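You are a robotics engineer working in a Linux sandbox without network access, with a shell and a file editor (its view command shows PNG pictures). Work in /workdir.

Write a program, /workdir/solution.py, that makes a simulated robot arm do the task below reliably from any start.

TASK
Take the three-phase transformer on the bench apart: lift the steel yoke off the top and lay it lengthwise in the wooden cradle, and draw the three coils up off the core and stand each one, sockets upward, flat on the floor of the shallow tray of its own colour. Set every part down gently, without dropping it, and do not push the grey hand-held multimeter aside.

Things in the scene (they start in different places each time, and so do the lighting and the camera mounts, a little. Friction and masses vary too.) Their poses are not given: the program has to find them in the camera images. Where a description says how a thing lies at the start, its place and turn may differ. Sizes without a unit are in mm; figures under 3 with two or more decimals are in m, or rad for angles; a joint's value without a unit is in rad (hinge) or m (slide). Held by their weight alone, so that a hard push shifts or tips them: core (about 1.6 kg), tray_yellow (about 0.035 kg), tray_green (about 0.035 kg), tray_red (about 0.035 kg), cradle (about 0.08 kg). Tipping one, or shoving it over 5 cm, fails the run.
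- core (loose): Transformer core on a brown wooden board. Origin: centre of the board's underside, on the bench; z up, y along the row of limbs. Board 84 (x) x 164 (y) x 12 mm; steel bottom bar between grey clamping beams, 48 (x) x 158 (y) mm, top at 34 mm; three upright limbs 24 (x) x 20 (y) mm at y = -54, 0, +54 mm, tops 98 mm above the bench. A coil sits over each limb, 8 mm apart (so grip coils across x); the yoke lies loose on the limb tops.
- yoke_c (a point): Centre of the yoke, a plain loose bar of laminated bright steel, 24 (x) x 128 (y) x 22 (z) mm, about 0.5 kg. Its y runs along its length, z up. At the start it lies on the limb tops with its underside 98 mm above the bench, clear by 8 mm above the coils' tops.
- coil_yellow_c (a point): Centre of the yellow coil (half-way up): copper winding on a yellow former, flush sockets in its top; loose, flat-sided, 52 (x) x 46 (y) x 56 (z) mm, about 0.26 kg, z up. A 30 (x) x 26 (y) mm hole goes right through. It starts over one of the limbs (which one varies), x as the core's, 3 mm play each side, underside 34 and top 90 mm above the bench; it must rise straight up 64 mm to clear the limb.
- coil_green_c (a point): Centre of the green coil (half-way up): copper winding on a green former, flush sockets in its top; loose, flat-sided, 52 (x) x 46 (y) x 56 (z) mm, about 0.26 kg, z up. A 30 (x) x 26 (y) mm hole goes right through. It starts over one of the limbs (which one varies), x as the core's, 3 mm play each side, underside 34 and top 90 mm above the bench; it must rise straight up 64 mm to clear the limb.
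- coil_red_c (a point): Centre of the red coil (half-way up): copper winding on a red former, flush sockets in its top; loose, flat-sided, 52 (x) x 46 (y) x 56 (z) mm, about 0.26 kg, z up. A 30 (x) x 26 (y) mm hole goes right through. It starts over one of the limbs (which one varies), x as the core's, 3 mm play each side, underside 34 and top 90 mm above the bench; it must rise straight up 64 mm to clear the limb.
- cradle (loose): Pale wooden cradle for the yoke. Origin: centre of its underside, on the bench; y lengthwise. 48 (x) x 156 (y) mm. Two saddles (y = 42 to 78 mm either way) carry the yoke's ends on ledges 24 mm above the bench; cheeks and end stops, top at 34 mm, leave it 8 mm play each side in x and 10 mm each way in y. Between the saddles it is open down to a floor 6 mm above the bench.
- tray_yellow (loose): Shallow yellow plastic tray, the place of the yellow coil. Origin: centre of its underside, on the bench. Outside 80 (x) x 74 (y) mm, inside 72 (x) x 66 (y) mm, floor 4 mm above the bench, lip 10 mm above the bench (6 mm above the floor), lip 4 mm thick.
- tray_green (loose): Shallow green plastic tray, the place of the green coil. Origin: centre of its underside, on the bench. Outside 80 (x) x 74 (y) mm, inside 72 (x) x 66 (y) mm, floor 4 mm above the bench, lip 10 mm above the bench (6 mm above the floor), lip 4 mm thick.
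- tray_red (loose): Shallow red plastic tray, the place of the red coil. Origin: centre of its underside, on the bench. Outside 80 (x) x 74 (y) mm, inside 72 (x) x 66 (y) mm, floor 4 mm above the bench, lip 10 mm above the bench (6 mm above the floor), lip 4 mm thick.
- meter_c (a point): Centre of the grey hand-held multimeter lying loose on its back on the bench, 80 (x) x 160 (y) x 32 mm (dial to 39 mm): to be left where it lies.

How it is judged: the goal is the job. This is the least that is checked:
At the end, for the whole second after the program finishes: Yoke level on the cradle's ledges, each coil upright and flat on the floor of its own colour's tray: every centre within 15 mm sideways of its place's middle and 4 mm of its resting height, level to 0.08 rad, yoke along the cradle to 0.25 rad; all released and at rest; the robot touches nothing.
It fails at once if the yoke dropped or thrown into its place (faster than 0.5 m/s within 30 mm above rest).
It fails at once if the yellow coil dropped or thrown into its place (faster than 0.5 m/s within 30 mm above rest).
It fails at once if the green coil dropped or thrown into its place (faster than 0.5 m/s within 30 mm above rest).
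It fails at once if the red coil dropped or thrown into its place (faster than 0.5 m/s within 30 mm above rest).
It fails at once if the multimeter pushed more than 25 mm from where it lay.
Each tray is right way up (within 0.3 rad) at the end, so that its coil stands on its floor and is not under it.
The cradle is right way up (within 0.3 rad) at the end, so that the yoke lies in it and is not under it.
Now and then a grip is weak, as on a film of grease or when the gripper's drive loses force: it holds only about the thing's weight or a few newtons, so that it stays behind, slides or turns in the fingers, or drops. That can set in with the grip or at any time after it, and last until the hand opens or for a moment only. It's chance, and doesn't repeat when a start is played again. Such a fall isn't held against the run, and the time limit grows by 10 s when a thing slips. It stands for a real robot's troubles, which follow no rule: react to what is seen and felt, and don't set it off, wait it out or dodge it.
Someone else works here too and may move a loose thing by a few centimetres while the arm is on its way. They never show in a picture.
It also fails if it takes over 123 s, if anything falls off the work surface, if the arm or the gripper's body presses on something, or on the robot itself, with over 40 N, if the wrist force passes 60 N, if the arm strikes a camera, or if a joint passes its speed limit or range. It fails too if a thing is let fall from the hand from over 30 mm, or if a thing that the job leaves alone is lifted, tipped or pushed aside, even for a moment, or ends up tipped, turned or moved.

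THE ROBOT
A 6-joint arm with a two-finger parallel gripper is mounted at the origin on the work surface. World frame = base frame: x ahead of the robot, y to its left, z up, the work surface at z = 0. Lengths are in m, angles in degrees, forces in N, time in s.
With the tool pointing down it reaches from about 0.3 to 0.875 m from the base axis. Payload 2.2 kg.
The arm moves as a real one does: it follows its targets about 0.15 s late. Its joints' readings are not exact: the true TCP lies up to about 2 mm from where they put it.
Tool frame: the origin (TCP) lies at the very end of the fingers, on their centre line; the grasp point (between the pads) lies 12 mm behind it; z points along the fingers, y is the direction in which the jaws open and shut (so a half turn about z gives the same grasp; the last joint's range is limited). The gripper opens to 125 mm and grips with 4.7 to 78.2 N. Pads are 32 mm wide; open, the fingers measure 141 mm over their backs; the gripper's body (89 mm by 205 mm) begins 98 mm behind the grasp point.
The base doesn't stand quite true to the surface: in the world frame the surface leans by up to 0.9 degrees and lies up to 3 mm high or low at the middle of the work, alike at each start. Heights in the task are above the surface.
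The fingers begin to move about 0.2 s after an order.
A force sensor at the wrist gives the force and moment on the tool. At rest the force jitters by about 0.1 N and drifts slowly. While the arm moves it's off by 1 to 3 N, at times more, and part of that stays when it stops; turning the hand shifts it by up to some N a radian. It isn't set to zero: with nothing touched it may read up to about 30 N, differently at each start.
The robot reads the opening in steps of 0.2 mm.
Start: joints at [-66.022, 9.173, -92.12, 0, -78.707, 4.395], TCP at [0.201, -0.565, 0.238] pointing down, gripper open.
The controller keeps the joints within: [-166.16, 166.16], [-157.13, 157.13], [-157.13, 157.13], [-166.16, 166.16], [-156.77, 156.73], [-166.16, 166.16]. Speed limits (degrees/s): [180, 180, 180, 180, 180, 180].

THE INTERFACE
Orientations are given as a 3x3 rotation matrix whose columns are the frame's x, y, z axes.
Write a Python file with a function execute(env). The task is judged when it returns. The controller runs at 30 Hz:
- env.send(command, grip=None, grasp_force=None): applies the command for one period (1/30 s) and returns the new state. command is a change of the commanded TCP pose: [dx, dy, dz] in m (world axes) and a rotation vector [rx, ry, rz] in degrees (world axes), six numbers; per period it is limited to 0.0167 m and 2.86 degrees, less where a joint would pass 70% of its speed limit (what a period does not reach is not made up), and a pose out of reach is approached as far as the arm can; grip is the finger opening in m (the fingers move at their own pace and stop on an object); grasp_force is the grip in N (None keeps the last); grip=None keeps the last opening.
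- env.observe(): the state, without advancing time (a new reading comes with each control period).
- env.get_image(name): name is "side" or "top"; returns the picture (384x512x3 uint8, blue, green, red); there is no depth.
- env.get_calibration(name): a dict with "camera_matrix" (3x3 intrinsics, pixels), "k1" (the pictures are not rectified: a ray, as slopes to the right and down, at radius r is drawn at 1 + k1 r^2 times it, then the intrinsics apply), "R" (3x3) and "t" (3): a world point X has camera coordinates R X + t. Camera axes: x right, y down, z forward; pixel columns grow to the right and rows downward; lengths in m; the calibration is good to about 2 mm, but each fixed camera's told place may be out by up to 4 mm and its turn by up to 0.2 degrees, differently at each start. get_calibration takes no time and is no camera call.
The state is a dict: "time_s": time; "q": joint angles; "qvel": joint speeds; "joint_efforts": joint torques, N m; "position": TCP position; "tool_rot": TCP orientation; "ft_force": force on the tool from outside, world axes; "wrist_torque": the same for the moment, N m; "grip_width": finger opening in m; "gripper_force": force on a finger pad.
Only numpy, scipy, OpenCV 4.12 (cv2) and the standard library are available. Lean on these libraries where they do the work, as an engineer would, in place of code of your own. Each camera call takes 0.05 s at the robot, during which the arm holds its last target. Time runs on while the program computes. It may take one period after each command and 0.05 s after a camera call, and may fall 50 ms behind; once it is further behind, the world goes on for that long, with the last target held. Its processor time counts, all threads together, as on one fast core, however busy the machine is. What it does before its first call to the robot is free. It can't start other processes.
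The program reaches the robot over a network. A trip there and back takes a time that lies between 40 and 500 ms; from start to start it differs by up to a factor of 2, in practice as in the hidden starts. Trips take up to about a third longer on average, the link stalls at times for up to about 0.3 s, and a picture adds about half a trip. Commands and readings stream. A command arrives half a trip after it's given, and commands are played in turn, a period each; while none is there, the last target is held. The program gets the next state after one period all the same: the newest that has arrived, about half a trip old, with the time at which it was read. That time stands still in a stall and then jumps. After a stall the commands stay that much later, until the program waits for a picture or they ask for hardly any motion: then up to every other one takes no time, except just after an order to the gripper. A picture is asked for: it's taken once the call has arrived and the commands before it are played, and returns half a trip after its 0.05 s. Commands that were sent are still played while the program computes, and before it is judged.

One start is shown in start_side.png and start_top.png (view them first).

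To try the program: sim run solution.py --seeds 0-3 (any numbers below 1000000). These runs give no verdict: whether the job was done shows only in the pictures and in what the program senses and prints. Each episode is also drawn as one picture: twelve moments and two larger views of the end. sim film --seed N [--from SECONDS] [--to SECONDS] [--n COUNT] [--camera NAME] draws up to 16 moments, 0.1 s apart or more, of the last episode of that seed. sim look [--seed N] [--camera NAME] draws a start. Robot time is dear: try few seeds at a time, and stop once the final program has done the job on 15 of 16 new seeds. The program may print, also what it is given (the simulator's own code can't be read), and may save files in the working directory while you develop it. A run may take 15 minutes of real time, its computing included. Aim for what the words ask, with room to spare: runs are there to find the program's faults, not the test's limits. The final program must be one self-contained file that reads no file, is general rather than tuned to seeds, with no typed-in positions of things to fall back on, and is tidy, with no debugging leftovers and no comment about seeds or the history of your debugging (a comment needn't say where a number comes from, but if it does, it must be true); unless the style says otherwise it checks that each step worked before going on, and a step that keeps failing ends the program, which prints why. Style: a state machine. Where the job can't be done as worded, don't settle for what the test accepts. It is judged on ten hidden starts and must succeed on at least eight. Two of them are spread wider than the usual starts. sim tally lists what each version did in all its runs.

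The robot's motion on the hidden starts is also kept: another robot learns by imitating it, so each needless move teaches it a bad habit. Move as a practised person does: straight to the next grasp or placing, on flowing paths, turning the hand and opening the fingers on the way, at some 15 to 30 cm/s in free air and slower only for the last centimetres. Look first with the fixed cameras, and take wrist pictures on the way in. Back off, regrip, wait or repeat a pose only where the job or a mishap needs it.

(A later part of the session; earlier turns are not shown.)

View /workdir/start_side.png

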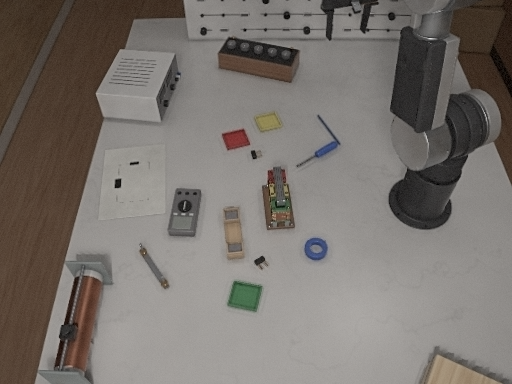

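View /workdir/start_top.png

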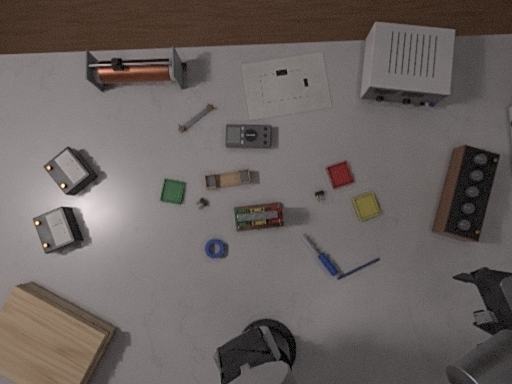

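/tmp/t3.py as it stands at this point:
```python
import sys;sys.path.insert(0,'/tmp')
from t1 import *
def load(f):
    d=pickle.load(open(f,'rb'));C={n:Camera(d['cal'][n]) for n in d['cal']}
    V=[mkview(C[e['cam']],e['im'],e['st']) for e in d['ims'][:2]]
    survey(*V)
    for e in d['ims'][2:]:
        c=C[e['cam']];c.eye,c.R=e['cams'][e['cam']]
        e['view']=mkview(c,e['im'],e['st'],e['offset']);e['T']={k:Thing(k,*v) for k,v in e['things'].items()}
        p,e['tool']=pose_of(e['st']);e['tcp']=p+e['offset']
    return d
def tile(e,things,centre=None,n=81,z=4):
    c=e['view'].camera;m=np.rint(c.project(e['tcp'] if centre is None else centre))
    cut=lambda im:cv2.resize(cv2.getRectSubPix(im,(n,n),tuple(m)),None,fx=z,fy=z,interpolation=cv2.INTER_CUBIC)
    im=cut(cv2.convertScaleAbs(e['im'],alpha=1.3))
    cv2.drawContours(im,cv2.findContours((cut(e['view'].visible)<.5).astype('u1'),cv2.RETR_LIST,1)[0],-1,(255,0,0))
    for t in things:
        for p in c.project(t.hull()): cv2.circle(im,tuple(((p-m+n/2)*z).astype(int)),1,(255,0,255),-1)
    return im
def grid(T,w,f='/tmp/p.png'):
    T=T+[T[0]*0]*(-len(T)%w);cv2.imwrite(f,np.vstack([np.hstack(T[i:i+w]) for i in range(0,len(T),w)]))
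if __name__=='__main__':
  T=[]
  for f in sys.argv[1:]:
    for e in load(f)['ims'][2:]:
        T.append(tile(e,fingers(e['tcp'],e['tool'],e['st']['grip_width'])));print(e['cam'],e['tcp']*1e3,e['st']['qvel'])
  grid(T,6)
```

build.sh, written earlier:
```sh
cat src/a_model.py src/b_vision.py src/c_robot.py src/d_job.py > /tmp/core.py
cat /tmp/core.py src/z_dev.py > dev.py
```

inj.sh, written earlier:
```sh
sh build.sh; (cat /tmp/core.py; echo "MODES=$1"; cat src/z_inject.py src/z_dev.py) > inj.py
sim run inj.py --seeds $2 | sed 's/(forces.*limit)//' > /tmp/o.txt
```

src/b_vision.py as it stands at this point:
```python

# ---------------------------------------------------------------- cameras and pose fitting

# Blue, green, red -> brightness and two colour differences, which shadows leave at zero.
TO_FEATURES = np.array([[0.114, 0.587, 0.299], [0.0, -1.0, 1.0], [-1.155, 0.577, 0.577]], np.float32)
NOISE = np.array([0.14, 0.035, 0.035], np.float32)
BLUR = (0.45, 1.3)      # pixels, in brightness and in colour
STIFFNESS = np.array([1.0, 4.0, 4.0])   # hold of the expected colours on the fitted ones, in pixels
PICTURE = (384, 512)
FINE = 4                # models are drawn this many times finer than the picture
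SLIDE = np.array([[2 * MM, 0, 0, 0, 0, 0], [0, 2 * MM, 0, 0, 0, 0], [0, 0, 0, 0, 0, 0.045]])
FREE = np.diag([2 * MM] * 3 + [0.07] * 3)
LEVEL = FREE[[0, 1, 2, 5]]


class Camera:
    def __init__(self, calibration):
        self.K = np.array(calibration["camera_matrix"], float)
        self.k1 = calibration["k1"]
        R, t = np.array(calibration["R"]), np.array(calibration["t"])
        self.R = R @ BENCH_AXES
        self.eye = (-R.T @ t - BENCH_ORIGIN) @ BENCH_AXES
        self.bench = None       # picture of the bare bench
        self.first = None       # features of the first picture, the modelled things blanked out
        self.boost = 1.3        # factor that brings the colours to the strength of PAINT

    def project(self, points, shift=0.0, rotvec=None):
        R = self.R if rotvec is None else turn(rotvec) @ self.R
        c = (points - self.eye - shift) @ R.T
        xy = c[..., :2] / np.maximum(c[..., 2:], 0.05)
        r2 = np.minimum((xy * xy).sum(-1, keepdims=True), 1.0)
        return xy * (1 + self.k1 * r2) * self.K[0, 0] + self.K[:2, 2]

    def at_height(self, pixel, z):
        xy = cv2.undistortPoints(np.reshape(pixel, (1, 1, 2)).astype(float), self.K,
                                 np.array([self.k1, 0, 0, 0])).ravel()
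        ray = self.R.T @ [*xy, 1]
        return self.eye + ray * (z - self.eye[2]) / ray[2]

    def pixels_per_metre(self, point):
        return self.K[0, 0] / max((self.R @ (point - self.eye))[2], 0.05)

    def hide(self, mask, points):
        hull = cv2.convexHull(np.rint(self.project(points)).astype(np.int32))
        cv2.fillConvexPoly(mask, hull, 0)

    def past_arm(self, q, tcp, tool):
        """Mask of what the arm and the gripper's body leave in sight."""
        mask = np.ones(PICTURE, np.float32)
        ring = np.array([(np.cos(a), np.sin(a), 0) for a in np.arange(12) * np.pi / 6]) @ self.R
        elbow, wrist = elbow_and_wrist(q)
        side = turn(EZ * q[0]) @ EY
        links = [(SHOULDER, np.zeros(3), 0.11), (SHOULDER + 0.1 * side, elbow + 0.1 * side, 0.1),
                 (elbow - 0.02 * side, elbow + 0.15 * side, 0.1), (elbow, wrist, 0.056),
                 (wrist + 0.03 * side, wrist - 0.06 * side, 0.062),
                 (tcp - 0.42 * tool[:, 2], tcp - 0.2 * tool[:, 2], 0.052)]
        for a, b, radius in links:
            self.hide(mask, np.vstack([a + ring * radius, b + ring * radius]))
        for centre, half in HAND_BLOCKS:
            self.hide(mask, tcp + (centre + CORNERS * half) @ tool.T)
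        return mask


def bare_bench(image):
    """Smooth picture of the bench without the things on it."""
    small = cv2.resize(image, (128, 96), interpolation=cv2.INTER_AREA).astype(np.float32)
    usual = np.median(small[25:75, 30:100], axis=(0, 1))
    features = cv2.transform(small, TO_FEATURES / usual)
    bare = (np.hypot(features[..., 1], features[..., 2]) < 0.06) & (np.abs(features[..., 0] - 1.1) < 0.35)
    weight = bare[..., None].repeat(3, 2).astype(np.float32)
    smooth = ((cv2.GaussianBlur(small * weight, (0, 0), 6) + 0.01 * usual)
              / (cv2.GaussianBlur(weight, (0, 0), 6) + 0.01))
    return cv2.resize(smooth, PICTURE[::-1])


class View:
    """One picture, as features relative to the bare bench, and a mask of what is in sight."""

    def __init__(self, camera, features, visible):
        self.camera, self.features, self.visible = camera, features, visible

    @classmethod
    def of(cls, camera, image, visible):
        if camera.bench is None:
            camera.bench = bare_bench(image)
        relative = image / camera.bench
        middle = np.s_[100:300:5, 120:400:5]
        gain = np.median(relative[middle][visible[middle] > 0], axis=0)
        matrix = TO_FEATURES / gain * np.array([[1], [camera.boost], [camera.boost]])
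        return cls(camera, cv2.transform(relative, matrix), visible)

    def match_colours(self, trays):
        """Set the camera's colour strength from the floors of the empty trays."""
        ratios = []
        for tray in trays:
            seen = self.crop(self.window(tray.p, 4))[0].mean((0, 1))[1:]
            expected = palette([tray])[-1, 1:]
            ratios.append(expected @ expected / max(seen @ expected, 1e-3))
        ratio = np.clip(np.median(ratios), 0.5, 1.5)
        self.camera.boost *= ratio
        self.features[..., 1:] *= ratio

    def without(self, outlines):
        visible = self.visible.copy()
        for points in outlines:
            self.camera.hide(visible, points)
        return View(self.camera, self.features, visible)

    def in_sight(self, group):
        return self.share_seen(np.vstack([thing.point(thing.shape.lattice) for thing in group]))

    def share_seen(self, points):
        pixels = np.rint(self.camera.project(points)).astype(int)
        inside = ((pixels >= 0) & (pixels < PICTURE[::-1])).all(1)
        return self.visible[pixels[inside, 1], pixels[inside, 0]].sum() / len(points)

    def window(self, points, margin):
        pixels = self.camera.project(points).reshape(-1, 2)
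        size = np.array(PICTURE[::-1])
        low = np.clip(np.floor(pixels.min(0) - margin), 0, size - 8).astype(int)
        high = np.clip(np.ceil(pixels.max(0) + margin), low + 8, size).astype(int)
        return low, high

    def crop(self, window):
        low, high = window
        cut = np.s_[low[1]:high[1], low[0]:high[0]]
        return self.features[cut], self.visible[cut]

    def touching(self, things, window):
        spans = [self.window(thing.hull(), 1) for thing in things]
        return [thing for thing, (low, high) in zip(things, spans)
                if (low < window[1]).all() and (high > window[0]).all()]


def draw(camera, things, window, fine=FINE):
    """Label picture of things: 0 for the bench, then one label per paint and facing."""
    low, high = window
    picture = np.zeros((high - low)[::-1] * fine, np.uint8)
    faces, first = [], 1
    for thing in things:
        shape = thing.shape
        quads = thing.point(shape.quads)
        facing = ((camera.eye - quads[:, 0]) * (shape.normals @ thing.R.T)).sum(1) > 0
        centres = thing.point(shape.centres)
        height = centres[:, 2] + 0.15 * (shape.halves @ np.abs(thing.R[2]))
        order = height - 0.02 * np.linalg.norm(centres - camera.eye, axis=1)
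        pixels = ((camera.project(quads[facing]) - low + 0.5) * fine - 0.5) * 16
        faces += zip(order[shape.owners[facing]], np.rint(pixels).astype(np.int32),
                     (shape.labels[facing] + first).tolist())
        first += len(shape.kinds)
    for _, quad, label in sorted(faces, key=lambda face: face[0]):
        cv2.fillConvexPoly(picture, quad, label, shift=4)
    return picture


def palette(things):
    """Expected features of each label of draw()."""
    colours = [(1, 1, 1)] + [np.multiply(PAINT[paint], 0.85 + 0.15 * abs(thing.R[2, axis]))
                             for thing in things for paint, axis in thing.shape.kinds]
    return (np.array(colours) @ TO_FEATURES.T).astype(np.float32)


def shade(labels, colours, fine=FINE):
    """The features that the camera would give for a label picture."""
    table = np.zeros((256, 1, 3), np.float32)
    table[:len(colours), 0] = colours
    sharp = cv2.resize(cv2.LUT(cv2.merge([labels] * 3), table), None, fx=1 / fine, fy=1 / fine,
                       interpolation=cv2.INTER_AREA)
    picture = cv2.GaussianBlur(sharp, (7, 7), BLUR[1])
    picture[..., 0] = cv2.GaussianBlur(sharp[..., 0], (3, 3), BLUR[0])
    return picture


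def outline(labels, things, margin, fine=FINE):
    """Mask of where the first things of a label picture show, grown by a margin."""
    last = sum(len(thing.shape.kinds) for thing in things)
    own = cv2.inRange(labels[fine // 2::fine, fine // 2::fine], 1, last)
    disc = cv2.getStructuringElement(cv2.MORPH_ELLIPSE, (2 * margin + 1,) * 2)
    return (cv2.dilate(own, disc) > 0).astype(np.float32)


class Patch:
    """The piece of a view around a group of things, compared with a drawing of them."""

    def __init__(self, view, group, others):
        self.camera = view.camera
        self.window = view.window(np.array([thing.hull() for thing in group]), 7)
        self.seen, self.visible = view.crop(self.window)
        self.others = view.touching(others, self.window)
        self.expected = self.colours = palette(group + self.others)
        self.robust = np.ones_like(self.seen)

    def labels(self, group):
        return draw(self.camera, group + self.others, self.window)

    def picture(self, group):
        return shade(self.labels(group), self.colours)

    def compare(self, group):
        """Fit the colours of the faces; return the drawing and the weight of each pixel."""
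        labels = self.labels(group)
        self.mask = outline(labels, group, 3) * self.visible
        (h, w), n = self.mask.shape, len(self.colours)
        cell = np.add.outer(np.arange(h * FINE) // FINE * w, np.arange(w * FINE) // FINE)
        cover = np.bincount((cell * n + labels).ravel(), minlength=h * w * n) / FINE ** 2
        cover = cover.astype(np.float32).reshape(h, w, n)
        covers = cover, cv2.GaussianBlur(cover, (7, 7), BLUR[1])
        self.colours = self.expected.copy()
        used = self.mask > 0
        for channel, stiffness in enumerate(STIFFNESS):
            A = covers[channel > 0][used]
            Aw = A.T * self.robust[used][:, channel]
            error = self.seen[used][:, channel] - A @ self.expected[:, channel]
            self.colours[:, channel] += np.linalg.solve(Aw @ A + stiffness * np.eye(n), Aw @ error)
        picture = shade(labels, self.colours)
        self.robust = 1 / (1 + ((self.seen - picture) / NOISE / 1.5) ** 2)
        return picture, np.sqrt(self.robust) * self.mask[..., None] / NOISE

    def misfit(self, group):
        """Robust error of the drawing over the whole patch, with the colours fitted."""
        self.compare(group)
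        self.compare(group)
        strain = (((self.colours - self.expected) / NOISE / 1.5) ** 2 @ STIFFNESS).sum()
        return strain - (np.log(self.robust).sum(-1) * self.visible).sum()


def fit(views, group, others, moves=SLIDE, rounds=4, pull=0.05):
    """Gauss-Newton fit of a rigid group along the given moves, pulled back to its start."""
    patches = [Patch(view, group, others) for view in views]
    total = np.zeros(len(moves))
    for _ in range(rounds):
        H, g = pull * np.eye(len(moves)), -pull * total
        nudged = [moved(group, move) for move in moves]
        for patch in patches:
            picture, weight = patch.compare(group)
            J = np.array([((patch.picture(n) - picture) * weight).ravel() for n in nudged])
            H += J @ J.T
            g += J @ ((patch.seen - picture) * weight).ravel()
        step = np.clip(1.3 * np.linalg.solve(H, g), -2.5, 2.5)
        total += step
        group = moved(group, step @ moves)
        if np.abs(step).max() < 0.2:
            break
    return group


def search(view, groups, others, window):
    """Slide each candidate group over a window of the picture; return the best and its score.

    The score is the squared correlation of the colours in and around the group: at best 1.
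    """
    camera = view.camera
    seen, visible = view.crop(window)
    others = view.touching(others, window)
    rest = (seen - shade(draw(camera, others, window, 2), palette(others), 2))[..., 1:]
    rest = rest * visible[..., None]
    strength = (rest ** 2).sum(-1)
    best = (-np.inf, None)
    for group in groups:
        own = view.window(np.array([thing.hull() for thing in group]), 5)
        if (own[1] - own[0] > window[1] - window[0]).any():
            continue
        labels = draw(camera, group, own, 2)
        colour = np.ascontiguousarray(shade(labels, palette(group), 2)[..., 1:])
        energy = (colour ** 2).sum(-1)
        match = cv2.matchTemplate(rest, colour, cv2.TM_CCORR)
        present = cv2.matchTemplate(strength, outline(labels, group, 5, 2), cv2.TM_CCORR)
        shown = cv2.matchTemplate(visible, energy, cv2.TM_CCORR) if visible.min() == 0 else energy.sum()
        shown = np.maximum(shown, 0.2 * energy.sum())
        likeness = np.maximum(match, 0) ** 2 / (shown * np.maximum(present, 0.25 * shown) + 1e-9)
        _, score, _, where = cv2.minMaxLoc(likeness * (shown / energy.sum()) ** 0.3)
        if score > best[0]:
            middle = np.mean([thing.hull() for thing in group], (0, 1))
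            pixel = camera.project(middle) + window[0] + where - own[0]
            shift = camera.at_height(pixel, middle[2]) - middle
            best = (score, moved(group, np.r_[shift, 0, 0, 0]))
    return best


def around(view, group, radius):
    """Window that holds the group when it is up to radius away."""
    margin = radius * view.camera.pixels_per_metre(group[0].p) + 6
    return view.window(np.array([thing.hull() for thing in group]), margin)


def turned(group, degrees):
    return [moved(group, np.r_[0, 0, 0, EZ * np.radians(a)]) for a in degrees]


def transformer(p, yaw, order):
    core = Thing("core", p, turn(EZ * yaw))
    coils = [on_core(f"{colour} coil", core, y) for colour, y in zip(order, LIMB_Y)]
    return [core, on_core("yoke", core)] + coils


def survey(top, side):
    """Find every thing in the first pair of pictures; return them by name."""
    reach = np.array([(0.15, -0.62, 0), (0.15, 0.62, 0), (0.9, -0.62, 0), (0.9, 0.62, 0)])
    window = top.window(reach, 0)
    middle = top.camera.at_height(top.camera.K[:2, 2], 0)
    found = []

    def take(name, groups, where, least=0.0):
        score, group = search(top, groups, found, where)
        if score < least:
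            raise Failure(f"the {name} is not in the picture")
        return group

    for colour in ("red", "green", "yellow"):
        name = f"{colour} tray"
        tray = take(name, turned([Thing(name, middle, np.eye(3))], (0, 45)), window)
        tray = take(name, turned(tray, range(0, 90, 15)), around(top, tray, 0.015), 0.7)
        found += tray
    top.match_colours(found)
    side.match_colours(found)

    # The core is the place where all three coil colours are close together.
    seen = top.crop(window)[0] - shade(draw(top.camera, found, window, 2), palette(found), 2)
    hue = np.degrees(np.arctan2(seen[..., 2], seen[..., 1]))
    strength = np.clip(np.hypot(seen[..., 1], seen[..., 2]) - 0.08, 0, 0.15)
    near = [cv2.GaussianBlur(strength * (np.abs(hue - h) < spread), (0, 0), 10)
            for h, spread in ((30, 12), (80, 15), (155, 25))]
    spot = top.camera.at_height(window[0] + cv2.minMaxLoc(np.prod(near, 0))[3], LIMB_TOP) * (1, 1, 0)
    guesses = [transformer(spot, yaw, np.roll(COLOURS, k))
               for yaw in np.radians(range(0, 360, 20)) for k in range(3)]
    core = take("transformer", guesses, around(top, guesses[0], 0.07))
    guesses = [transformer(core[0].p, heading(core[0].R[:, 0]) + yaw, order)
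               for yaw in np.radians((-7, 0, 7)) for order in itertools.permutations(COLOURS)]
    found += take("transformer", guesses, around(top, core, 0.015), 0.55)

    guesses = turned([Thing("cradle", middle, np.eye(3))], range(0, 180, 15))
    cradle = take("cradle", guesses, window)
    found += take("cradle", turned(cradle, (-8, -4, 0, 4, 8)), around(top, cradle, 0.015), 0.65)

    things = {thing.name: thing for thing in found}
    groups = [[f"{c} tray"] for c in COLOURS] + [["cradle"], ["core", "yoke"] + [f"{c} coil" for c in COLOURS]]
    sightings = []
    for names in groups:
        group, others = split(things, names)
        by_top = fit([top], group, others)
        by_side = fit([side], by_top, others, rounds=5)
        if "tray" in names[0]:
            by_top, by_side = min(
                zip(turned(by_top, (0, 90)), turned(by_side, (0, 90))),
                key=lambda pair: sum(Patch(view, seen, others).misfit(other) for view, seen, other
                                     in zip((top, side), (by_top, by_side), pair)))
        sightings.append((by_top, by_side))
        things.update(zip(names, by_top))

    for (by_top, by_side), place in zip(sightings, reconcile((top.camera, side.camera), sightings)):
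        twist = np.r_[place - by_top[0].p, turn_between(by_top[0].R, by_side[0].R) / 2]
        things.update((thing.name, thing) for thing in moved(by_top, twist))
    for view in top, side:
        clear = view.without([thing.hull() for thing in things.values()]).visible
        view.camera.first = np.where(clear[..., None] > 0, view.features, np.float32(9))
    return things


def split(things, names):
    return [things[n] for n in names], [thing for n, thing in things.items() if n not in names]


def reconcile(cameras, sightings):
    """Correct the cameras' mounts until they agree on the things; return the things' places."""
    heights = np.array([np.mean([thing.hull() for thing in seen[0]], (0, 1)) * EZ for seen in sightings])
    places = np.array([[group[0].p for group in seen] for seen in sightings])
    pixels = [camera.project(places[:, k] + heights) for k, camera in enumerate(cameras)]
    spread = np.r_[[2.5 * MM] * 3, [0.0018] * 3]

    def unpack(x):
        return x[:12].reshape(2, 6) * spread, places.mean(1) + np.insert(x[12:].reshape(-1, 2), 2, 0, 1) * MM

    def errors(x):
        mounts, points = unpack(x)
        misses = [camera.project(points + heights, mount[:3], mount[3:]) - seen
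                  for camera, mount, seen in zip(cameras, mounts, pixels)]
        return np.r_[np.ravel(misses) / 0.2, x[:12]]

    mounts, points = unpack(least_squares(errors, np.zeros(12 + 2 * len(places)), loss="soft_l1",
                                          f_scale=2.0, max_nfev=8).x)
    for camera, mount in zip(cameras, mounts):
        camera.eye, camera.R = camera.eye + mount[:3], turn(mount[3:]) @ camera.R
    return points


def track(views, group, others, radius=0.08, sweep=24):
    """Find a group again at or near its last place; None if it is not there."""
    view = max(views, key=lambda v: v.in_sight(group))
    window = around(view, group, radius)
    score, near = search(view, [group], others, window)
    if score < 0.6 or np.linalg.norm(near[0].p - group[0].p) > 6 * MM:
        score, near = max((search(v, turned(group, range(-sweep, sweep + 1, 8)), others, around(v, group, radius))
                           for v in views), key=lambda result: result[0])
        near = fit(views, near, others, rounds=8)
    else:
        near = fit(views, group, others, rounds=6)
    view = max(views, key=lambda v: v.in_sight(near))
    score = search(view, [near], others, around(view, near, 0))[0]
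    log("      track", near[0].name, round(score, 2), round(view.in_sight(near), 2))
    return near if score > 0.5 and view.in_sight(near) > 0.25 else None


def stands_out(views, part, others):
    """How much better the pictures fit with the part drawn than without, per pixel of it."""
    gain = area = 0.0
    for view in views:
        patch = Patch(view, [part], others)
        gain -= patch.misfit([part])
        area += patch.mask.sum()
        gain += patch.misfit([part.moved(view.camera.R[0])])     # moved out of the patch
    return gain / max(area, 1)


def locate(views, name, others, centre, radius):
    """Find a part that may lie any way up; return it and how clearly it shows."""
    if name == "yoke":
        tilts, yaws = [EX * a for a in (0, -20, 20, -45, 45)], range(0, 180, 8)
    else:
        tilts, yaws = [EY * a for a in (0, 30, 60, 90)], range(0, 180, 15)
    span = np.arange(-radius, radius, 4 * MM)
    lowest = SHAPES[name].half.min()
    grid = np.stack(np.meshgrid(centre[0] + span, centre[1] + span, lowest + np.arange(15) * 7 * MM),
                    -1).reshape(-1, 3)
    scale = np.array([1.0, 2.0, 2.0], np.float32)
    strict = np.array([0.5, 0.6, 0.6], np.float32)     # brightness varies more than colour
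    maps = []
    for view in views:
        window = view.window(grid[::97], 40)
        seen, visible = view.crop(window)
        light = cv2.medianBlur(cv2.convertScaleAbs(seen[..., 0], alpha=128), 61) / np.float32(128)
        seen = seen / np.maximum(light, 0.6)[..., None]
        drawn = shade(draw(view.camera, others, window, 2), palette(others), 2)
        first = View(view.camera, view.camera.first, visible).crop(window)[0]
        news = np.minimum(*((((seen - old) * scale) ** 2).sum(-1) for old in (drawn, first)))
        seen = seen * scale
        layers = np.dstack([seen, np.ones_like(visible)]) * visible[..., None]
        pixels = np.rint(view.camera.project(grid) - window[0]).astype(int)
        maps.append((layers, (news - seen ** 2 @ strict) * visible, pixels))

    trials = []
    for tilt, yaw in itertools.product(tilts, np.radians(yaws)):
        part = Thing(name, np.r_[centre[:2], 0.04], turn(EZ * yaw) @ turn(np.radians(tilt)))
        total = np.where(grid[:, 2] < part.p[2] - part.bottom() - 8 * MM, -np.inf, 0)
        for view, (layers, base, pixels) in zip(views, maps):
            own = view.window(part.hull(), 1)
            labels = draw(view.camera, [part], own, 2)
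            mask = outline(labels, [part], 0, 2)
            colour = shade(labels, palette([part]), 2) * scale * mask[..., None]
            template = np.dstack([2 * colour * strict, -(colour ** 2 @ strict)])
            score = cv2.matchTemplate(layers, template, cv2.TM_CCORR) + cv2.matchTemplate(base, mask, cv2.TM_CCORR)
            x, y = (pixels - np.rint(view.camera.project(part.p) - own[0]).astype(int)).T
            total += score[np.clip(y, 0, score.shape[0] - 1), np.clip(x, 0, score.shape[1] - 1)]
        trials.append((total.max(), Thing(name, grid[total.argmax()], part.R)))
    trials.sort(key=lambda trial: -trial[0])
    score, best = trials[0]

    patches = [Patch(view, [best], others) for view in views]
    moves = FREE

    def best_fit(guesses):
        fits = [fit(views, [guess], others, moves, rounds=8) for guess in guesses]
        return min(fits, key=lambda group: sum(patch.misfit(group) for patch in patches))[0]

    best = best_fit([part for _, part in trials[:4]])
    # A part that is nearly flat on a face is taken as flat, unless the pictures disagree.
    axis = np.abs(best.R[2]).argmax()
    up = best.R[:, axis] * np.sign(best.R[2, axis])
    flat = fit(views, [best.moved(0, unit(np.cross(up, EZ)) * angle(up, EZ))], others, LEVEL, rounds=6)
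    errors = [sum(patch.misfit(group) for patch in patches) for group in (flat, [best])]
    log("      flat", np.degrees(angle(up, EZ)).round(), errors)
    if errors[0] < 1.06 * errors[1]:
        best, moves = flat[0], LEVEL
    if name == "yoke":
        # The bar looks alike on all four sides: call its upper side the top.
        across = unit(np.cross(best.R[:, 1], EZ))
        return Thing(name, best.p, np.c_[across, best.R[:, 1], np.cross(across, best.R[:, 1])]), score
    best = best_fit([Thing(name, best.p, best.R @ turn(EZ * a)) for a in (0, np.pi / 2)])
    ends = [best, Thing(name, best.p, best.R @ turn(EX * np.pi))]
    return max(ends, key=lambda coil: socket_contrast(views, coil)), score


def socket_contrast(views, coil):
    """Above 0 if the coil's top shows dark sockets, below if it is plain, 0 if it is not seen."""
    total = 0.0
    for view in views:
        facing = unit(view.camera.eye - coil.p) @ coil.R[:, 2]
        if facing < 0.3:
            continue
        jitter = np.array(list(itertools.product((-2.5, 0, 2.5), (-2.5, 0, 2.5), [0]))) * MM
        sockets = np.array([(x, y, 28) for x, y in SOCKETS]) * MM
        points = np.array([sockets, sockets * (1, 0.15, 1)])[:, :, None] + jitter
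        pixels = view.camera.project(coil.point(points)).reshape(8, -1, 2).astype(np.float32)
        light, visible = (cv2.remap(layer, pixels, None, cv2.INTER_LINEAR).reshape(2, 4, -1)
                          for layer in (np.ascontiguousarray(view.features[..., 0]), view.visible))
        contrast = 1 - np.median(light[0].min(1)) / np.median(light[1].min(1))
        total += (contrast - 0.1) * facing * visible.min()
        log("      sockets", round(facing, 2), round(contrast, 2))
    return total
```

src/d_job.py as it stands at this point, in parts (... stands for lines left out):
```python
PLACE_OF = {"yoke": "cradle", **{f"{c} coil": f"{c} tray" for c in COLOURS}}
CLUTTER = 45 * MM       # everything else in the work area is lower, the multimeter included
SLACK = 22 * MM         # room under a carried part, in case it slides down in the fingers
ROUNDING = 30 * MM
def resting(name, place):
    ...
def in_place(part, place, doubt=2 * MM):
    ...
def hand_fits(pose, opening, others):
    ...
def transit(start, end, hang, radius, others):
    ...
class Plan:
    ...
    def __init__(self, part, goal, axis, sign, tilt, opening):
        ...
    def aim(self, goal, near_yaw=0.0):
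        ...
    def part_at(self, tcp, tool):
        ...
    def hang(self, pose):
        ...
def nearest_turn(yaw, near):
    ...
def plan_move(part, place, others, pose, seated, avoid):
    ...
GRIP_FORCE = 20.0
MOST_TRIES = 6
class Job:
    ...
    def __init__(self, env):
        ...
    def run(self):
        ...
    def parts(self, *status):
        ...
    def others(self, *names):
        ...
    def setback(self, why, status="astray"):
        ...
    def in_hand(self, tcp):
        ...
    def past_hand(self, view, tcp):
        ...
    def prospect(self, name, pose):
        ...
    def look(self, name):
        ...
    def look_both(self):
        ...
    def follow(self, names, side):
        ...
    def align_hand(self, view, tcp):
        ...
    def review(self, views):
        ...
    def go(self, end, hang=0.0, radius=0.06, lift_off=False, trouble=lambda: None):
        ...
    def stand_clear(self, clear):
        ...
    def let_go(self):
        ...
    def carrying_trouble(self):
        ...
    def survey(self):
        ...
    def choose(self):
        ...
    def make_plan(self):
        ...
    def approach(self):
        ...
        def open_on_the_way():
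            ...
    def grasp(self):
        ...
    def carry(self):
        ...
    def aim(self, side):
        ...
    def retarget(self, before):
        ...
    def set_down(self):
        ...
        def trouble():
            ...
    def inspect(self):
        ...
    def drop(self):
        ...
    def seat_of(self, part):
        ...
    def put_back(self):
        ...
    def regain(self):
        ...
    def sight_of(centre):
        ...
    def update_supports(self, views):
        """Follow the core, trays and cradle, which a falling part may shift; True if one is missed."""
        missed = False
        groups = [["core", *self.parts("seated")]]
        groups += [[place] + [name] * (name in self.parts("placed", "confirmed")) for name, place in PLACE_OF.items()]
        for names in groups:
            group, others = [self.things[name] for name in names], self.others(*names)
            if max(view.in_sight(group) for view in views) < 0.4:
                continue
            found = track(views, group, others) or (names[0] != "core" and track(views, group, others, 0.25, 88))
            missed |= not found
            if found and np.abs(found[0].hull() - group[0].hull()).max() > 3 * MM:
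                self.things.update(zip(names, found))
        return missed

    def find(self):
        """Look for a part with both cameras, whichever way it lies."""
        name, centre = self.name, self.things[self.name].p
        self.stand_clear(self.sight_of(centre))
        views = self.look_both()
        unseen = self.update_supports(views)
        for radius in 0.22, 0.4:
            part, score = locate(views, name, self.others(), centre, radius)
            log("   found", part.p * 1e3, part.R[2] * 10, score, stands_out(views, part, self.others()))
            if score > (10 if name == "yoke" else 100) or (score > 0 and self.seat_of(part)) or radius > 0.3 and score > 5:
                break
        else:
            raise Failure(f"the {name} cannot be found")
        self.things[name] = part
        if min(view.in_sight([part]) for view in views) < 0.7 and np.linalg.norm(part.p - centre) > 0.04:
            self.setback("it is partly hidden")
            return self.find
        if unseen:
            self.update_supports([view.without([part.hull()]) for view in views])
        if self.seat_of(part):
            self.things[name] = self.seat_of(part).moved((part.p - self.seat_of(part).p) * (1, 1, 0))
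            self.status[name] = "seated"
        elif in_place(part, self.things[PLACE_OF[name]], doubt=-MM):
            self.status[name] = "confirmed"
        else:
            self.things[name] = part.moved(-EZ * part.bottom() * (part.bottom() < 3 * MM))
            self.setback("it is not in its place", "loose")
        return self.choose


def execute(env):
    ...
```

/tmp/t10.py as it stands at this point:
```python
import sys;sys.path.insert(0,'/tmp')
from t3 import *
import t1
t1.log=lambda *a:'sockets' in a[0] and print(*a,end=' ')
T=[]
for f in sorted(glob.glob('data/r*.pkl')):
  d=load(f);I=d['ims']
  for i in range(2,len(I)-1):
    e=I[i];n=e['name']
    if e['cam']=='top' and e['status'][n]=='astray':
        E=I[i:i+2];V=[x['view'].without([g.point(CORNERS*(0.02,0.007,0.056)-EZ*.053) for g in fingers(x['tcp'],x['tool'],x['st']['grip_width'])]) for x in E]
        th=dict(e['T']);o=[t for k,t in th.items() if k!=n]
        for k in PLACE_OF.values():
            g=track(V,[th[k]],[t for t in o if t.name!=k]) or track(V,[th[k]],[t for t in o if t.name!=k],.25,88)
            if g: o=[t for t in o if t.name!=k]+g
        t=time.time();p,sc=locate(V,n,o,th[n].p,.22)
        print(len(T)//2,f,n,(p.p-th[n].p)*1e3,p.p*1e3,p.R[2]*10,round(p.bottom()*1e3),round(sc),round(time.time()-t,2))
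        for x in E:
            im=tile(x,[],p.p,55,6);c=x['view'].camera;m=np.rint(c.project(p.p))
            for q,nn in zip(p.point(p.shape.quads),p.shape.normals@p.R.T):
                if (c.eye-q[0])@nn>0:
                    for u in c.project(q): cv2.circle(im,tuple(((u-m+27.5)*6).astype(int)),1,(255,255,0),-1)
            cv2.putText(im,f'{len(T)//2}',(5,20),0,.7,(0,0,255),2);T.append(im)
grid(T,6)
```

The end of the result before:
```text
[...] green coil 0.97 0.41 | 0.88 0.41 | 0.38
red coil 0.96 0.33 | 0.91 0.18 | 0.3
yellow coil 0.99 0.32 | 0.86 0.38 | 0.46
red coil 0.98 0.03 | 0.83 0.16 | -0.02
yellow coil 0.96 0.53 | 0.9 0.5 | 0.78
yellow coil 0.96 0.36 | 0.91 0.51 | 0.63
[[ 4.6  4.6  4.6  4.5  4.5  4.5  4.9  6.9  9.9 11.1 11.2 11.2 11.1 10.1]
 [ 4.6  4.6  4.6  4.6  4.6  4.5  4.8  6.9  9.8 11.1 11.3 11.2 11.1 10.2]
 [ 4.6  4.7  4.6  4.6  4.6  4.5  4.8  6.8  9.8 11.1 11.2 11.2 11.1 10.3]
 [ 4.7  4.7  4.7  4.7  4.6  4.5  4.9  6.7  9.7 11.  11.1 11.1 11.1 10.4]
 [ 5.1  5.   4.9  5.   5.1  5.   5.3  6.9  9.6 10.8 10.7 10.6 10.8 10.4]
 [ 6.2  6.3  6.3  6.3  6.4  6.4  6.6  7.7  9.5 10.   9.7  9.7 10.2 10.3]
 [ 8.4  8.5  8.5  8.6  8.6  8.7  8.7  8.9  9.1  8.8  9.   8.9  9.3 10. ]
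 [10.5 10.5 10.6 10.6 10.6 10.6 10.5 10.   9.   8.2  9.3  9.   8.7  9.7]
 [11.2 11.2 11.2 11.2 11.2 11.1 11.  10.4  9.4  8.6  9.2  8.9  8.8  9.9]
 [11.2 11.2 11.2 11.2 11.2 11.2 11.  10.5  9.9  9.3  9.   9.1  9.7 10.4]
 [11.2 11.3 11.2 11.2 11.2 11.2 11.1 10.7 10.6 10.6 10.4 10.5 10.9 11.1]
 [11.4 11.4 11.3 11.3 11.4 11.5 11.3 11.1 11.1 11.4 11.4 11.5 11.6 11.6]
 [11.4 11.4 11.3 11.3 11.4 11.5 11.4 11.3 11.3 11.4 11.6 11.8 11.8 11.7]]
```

```bash
cd /workdir; python3 - <<'E'
s=open('src/b_vision.py').read()
s=s.replace('''        log("      sockets", round(facing, 2), round(contrast, 2))\n''','').replace("(contrast - 0.1)","(contrast - 0.07)")
s=s.replace('''    log("      flat", np.degrees(angle(up, EZ)).round(), errors)\n''','')
s=s.replace('''        news = np.minimum(*((((seen - old) * scale) ** 2).sum(-1) for old in (drawn, first)))
''','''        known = [drawn, first] if name == "yoke" else [drawn, first, palette([])[0]]
        news = np.min([(((seen - old) * scale) ** 2).sum(-1) for old in known], axis=0)
''')
s=s.replace('''def locate(views, name, others, centre, radius):
    """Find a part that may lie any way up; return it and how clearly it shows."""
''','''def locate(views, home, others, centre, radius):
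    """Find a part that may lie any way up, or at home; return it and how clearly it shows.

    Each orientation is tried over a grid of places, scoring what is new in both pictures.
    """
    name = home.name
''')
s=s.replace("best = best_fit([part for _, part in trials[:4]])","best = best_fit([part for _, part in trials[:4]] + [home] * int(np.linalg.norm(home.p - best.p) < 0.04))")
open('src/b_vision.py','w').write(s)
s=open('src/d_job.py').read()
s=s.replace("locate(views, name, self.others(), centre, radius)","locate(views, resting(name, self.things[PLACE_OF[name]]), self.others(), centre, radius)")
s=s.replace('''            found = track(views, group, others) or (names[0] != "core" and track(views, group, others, 0.25, 88))
''','''            found = track(views, group, others)
            if not found and names == [PLACE_OF[self.name]]:
                found = track(views, group + [resting(self.name, group[0])], others)
            if not found and names[0] != "core":
                found = track(views, group, others, 0.25, 88)
''')
s=s.replace('''if score > (10 if name == \"yoke\" else 100) or (score > 0 and self.seat_of(part)) or radius > 0.3 and score > 5:''','''if score > (15 if name == "yoke" else 30):''')
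open('src/d_job.py','w').write(s)
s=open('/tmp/t10.py').read()
s=s.replace("or track(V,[th[k]],[t for t in o if t.name!=k],.25","or (k==PLACE_OF[n] and track(V,[th[k],resting(n,th[k])],[t for t in o if t.name!=k])) or track(V,[th[k]],[t for t in o if t.name!=k],.25").replace("]+g\n","]+g[:1];th[k]=g[0] if g else th[k]\n").replace("locate(V,n,o","locate(V,resting(n,th[PLACE_OF[n]]),o")
open('/tmp/t10.py','w').write(s)
E
sh build.sh; OMP_NUM_THREADS=1 python3 /tmp/t10.py; mkdir -p drops; mv data/r*.pkl drops/;  sh inj.sh "['drop','tumble','early','none'];COLLECT=0" 24-26; grep -vE "choose|follow|hand |  track" /tmp/o.txt
```

```text
0 data/r23025014.pkl yoke [-106.9  -13.3 -120.8] [ 325.3 -114.7   18.1] [-0.   0.1 10. ] 7 43 2.41
1 data/r23025014.pkl green coil [  34.3  -98.4 -130.5] [568.8  53.   30.3] [  0.   0. -10.] 2 250 1.13
2 data/r23025014.pkl red coil [-10.   14.9 -46.1] [422.  189.1  24.2] [-10.  -0.  -0.] -2 607 1.21
3 data/r23025014.pkl yellow coil [ 180.3  199.4 -130.7] [708.8 207.7  25.5] [-10.   0.   0.] -1 406 1.06
4 data/r23026284.pkl yoke [ -26.3 -116.8  -93.5] [549.3 238.    7.6] [0.  1.1 9.9] -11 74 2.84
5 data/r23026284.pkl red coil [  16.9   26.7 -100.4] [540.5 -87.6  61.9] [-0.  -0.9 10. ] 32 291 1.3
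6 data/r23026284.pkl green coil [  -3.7  -87.3 -131.5] [512.   26.3  29.6] [  0.  -0. -10.] 2 228 1.27
7 data/r23026284.pkl yellow coil [  7.3 -24.8 -43.6] [ 606.9 -231.5   27.2] [  0. -10.   0.] 4 397 1.09
8 data/r23029745.pkl yoke [  1.2  13.1 -32.8] [ 543.1 -293.7   44.5] [ 0. -0. 10.] 34 131 2.46
9 data/r23029745.pkl yellow coil [  3.1  22.8 -48.2] [575.9 158.1  22.9] [-0.6  9.9  0.9] -4 395 1.13
10 data/r23029745.pkl green coil [  45.7   39.2 -102.6] [ 608.2 -119.2   61.7] [0.2 1.  9.9] 31 66 1.26
11 data/r23029745.pkl red coil [-136.   -87.9 -139. ] [395.6 -56.7  21.1] [-0.7 10.  -0.1] -4 478 1.13
12 data/r23032708.pkl yoke [-11.5 -15.8 -45.4] [381.6 377.7  40.8] [0.  2.9 9.6] 12 293 2.87
13 data/r23032708.pkl red coil [ 11.2   4.3 -37. ] [ 613.8 -136.5   40. ] [-1.2 -1.9  9.7] 5 156 1.3
14 data/r23032708.pkl green coil [   6.4   15.9 -138.8] [559.5 263.2  22.6] [-10.   0.   0.] -3 365 1.45
15 data/r23032708.pkl yellow coil [  19.    46.8 -101.9] [601.4 114.2  63.9] [-0.  0. 10.] 36 275 1.13
seed 24: ran (67.16 s, 7.31 s of it while the program computed)
  peaks : {'wrist_N': 21.63, 'joint_speed': 0.46}; upsets: ['cradle was moved 35 mm at 6.1 s']
  printed:
    0.00 survey None
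    0.22 approach yoke
    3.65 grasp yoke
       grip 0.024034 19.874276518821716 [-0.7 -0.5  2.2] [ 0.6 -0.2  1.2]
    4.79 carry yoke
    INJECT drop
    7.22 drop yoke
    yoke: it has slipped out of the fingers
    7.22 find yoke
       found [427.8 353.   19.4] [ 0.   0.6 10. ] 39.1048583984375 0.2586100669890144
    yoke: it is not in its place
    8.97 approach yoke
    13.88 grasp yoke
       grip 0.021866999999999998 19.995262026786804 [-0.4  0.5  0.7] [-0.3 -0.2 -0.6]
    17.15 carry yoke
       sag 10.5 [ 0.   0.  -7.2]
    19.16 set_down yoke
       touch [0.7 1.3 6.7] [-3.7 -1.3 14.6]
       seat [-0.2 -0.3 -0.5] [ 1.9 -0.3  1.5]
    22.43 find yoke
       found [335.5 355.2  38. ] [ 0.  0. 10.] 42.921836853027344 2.9346598455865607
    23.98 approach red coil
    28.76 grasp red coil
       grip 0.052008 19.99684453010559 [ 0.6  0.2 -0.1] [-0.5 -0.1  0.4]
    29.98 carry red coil
    INJECT early
    31.19 drop red coil
    red coil: it has slipped out of the fingers
       stayed [1.5 1.5 0. ] 4.037529209372142
    31.43 approach red coil
    32.02 grasp red coil
       grip 0.052204999999999994 19.839297831058502 [-1.9 -1.7  3.6] [1.  0.3 0.5]
    33.19 carry red coil
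       sag -1.5 [0.  0.  2.5]
    35.44 set_down red coil
       touch [0.6 0.6 2. ] [-0.5  1.6  8.8]
    36.68 approach green coil
    38.27 grasp green coil
       review red coil 1 [ 0.1  0.3 32. ] 2.59 True
       grip 0.052008 19.942579865455627 [-0.5  0.1 -0.7] [-0.2 -0.1 -0.1]
    39.42 carry green coil
    INJECT tumble
    42.96 drop green coil
    green coil: it has slipped out of the fingers
    42.96 find green coil
       found [ 591.  -230.1   26.1] [ -0. -10.   0.] 264.82958984375 3.1593051133730374
    green coil: it is not in its place
    44.74 approach green coil
    47.53 grasp green coil
       grip 0.052204999999999994 19.869538843631744 [-0.3  0.2  0.3] [-0.5  0.  -0.8]
    50.57 carry green coil
    green coil: the green tray is not where it was
    54.38 regain green coil
    55.97 carry green coil
    green coil: the green tray is not where it was
    58.20 regain green coil
    59.77 carry green coil
    green coil: the green tray is not where it was
    61.98 regain green coil
    63.52 carry green coil
    green coil: the green tray is not where it was
    Stopped: the green coil keeps failing: the green tray is not where it was
    data/r23324664.pkl
seed 25: ran (16.12 s, 0.83 s of it while the program computed)
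  peaks : {'wrist_N': 2.26, 'joint_speed': 0.35}
  printed:
    0.00 survey None
    0.22 approach yoke
    yoke: the transformer is not where it was
    2.92 regain yoke
    4.10 approach yoke
    yoke: the transformer is not where it was
    5.25 regain yoke
    6.43 approach yoke
    yoke: the transformer is not where it was
    7.73 regain yoke
    8.93 approach yoke
    yoke: the transformer is not where it was
    10.07 regain yoke
    11.26 approach yoke
    yoke: the transformer is not where it was
    12.40 regain yoke
    13.58 approach yoke
    yoke: the transformer is not where it was
    Stopped: the yoke keeps failing: the transformer is not where it was
    data/r23263388.pkl
seed 26: ran (53.49 s, 7.37 s of it while the program computed)
  peaks : {'wrist_N': 17.64, 'joint_speed': 0.61}
  printed:
    0.00 survey None
    0.28 approach yoke
    3.81 grasp yoke
       grip 0.023837 19.980362355709076 [-0.4 -0.5  0.7] [ 0.5 -0.2  1.2]
    4.97 carry yoke
    INJECT drop
    7.12 drop yoke
    yoke: it has slipped out of the fingers
    7.12 find yoke
       found [430.6 336.9  37.8] [0.  2.8 9.6] 226.9796142578125 3.0586636458872523
    yoke: it is not in its place
    8.94 approach yoke
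    14.01 grasp yoke
       grip 0.024034 19.927542507648468 [-1.   0.6  0.9] [ 0.2 -0.2 -0.1]
    16.65 carry yoke
       sag 3.9 [ 0.   0.  -2.5]
    18.62 set_down yoke
       touch [1.  1.  3.4] [-3.3 -1.   9.1]
    19.89 find yoke
       found [426.3 365.2  34.9] [-0. -0. 10.] 217.30783081054688 2.549346061746547
    21.90 approach red coil
    27.19 grasp red coil
       grip 0.052008 19.889625906944275 [-0.4  0.2  0.7] [-0.1  0.1  0.3]
    28.40 carry red coil
       sag -2.1 [0. 0. 4.]
    31.05 set_down red coil
       touch [ 1.  -0.3  0.2] [-1.6  0.9  8.4]
    32.46 approach green coil
    33.98 grasp green coil
       review red coil 1 [ 0.2 -2.7 32. ] 5.51 True
       grip 0.052008 19.99149799346924 [-0.4 -0.4  0.1] [-0.1 -0.1 -0. ]
    35.17 carry green coil
    INJECT early
    36.33 drop green coil
    green coil: it has slipped out of the fingers
       stayed [-0.4  1.2  0. ] 1.8142432598685745
    36.60 approach green coil
    37.19 grasp green coil
       grip 0.052204999999999994 19.811823070049286 [-0.   0.1  1.2] [0.1 0.  0. ]
    38.39 carry green coil
       sag -9.9 [ 0.   0.  10.8]
    41.08 set_down green coil
       touch [0.5 0.7 0.1] [-1.3 -0.3  4.7]
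    42.44 approach yellow coil
    43.98 grasp yellow coil
       review green coil 1 [ 1.1 -2.  32. ] 2.92 True
       grip 0.052008 20.00022053718567 [-0.7  0.   1.1] [ 0. -0.  0.]
    45.17 carry yellow coil
    INJECT tumble
    49.10 drop yellow coil
    yellow coil: it has slipped out of the fingers
    49.10 find yellow coil
       found [ 409.6 -138.    24.4] [-0. 10. -0.] 298.8296813964844 3.2090664214061446
    yellow coil: it is not in its place
    50.95 approach yellow coil
    data/r23309698.pkl
seed 24 drawn, picture: /workdir/pics/film_32_24.png
seed 25 drawn, picture: /workdir/pics/film_32_25.png
seed 26 drawn, picture: /workdir/pics/film_32_26.png
3 run
```

```bash
cd /workdir; grep -A12 "^seed 25" /tmp/o.txt; grep -B2 -A8 "50.57 carry" /tmp/o.txt; grep Stopped /tmp/o.txt; cat > /tmp/t12.py <<'E'
import sys;sys.path.insert(0,'/tmp')
from t3 import *
d=load('data/r23263388.pkl');T=[tile(e,[e['T']['core']],e['T']['core'].p,101,4) for e in d['ims'][2:6]]
d=load('data/r23324664.pkl');T+=[tile(e,[e['T']['green tray']],e['T']['green tray'].p,101,4) for e in d['ims'][-6:-2]]
d=load('data/r23309698.pkl');T+=[tile(e,[],e['T']['yellow coil'].p*(1,1,0),101,4) for e in d['ims'][-2:]]
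grid(T,4)
E
python3 /tmp/t12.py
```

View /tmp/p.png

```text
seed 25: ran (16.12 s, 0.83 s of it while the program computed)
  peaks : {'wrist_N': 2.26, 'joint_speed': 0.35}
  printed:
    0.00 survey None
    0.22 choose None
    0.22 approach yoke
          track core 0.47 0.98
          track core 0.47 0.98
    yoke: the transformer is not where it was
    2.92 regain yoke
          track core 0.88 1.0
    4.10 approach yoke
          track core 0.48 0.98
--
seed 25 drawn, picture: /workdir/pics/film_32_25.png
seed 26 drawn, picture: /workdir/pics/film_32_26.png
3 run
    47.53 grasp green coil
       grip 0.052204999999999994 19.869538843631744 [-0.3  0.2  0.3] [-0.5  0.  -0.8]
    50.57 carry green coil
          track green tray 0.06 0.08
    green coil: the green tray is not where it was
    54.38 regain green coil
          track green tray 0.97 1.0
    55.97 carry green coil
          track green tray 0.07 0.09
    green coil: the green tray is not where it was
    58.20 regain green coil
    Stopped: the green coil keeps failing: the green tray is not where it was
    Stopped: the yoke keeps failing: the transformer is not where it was
    Stopped: the hand has no way to take the yellow coil where it lies
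```

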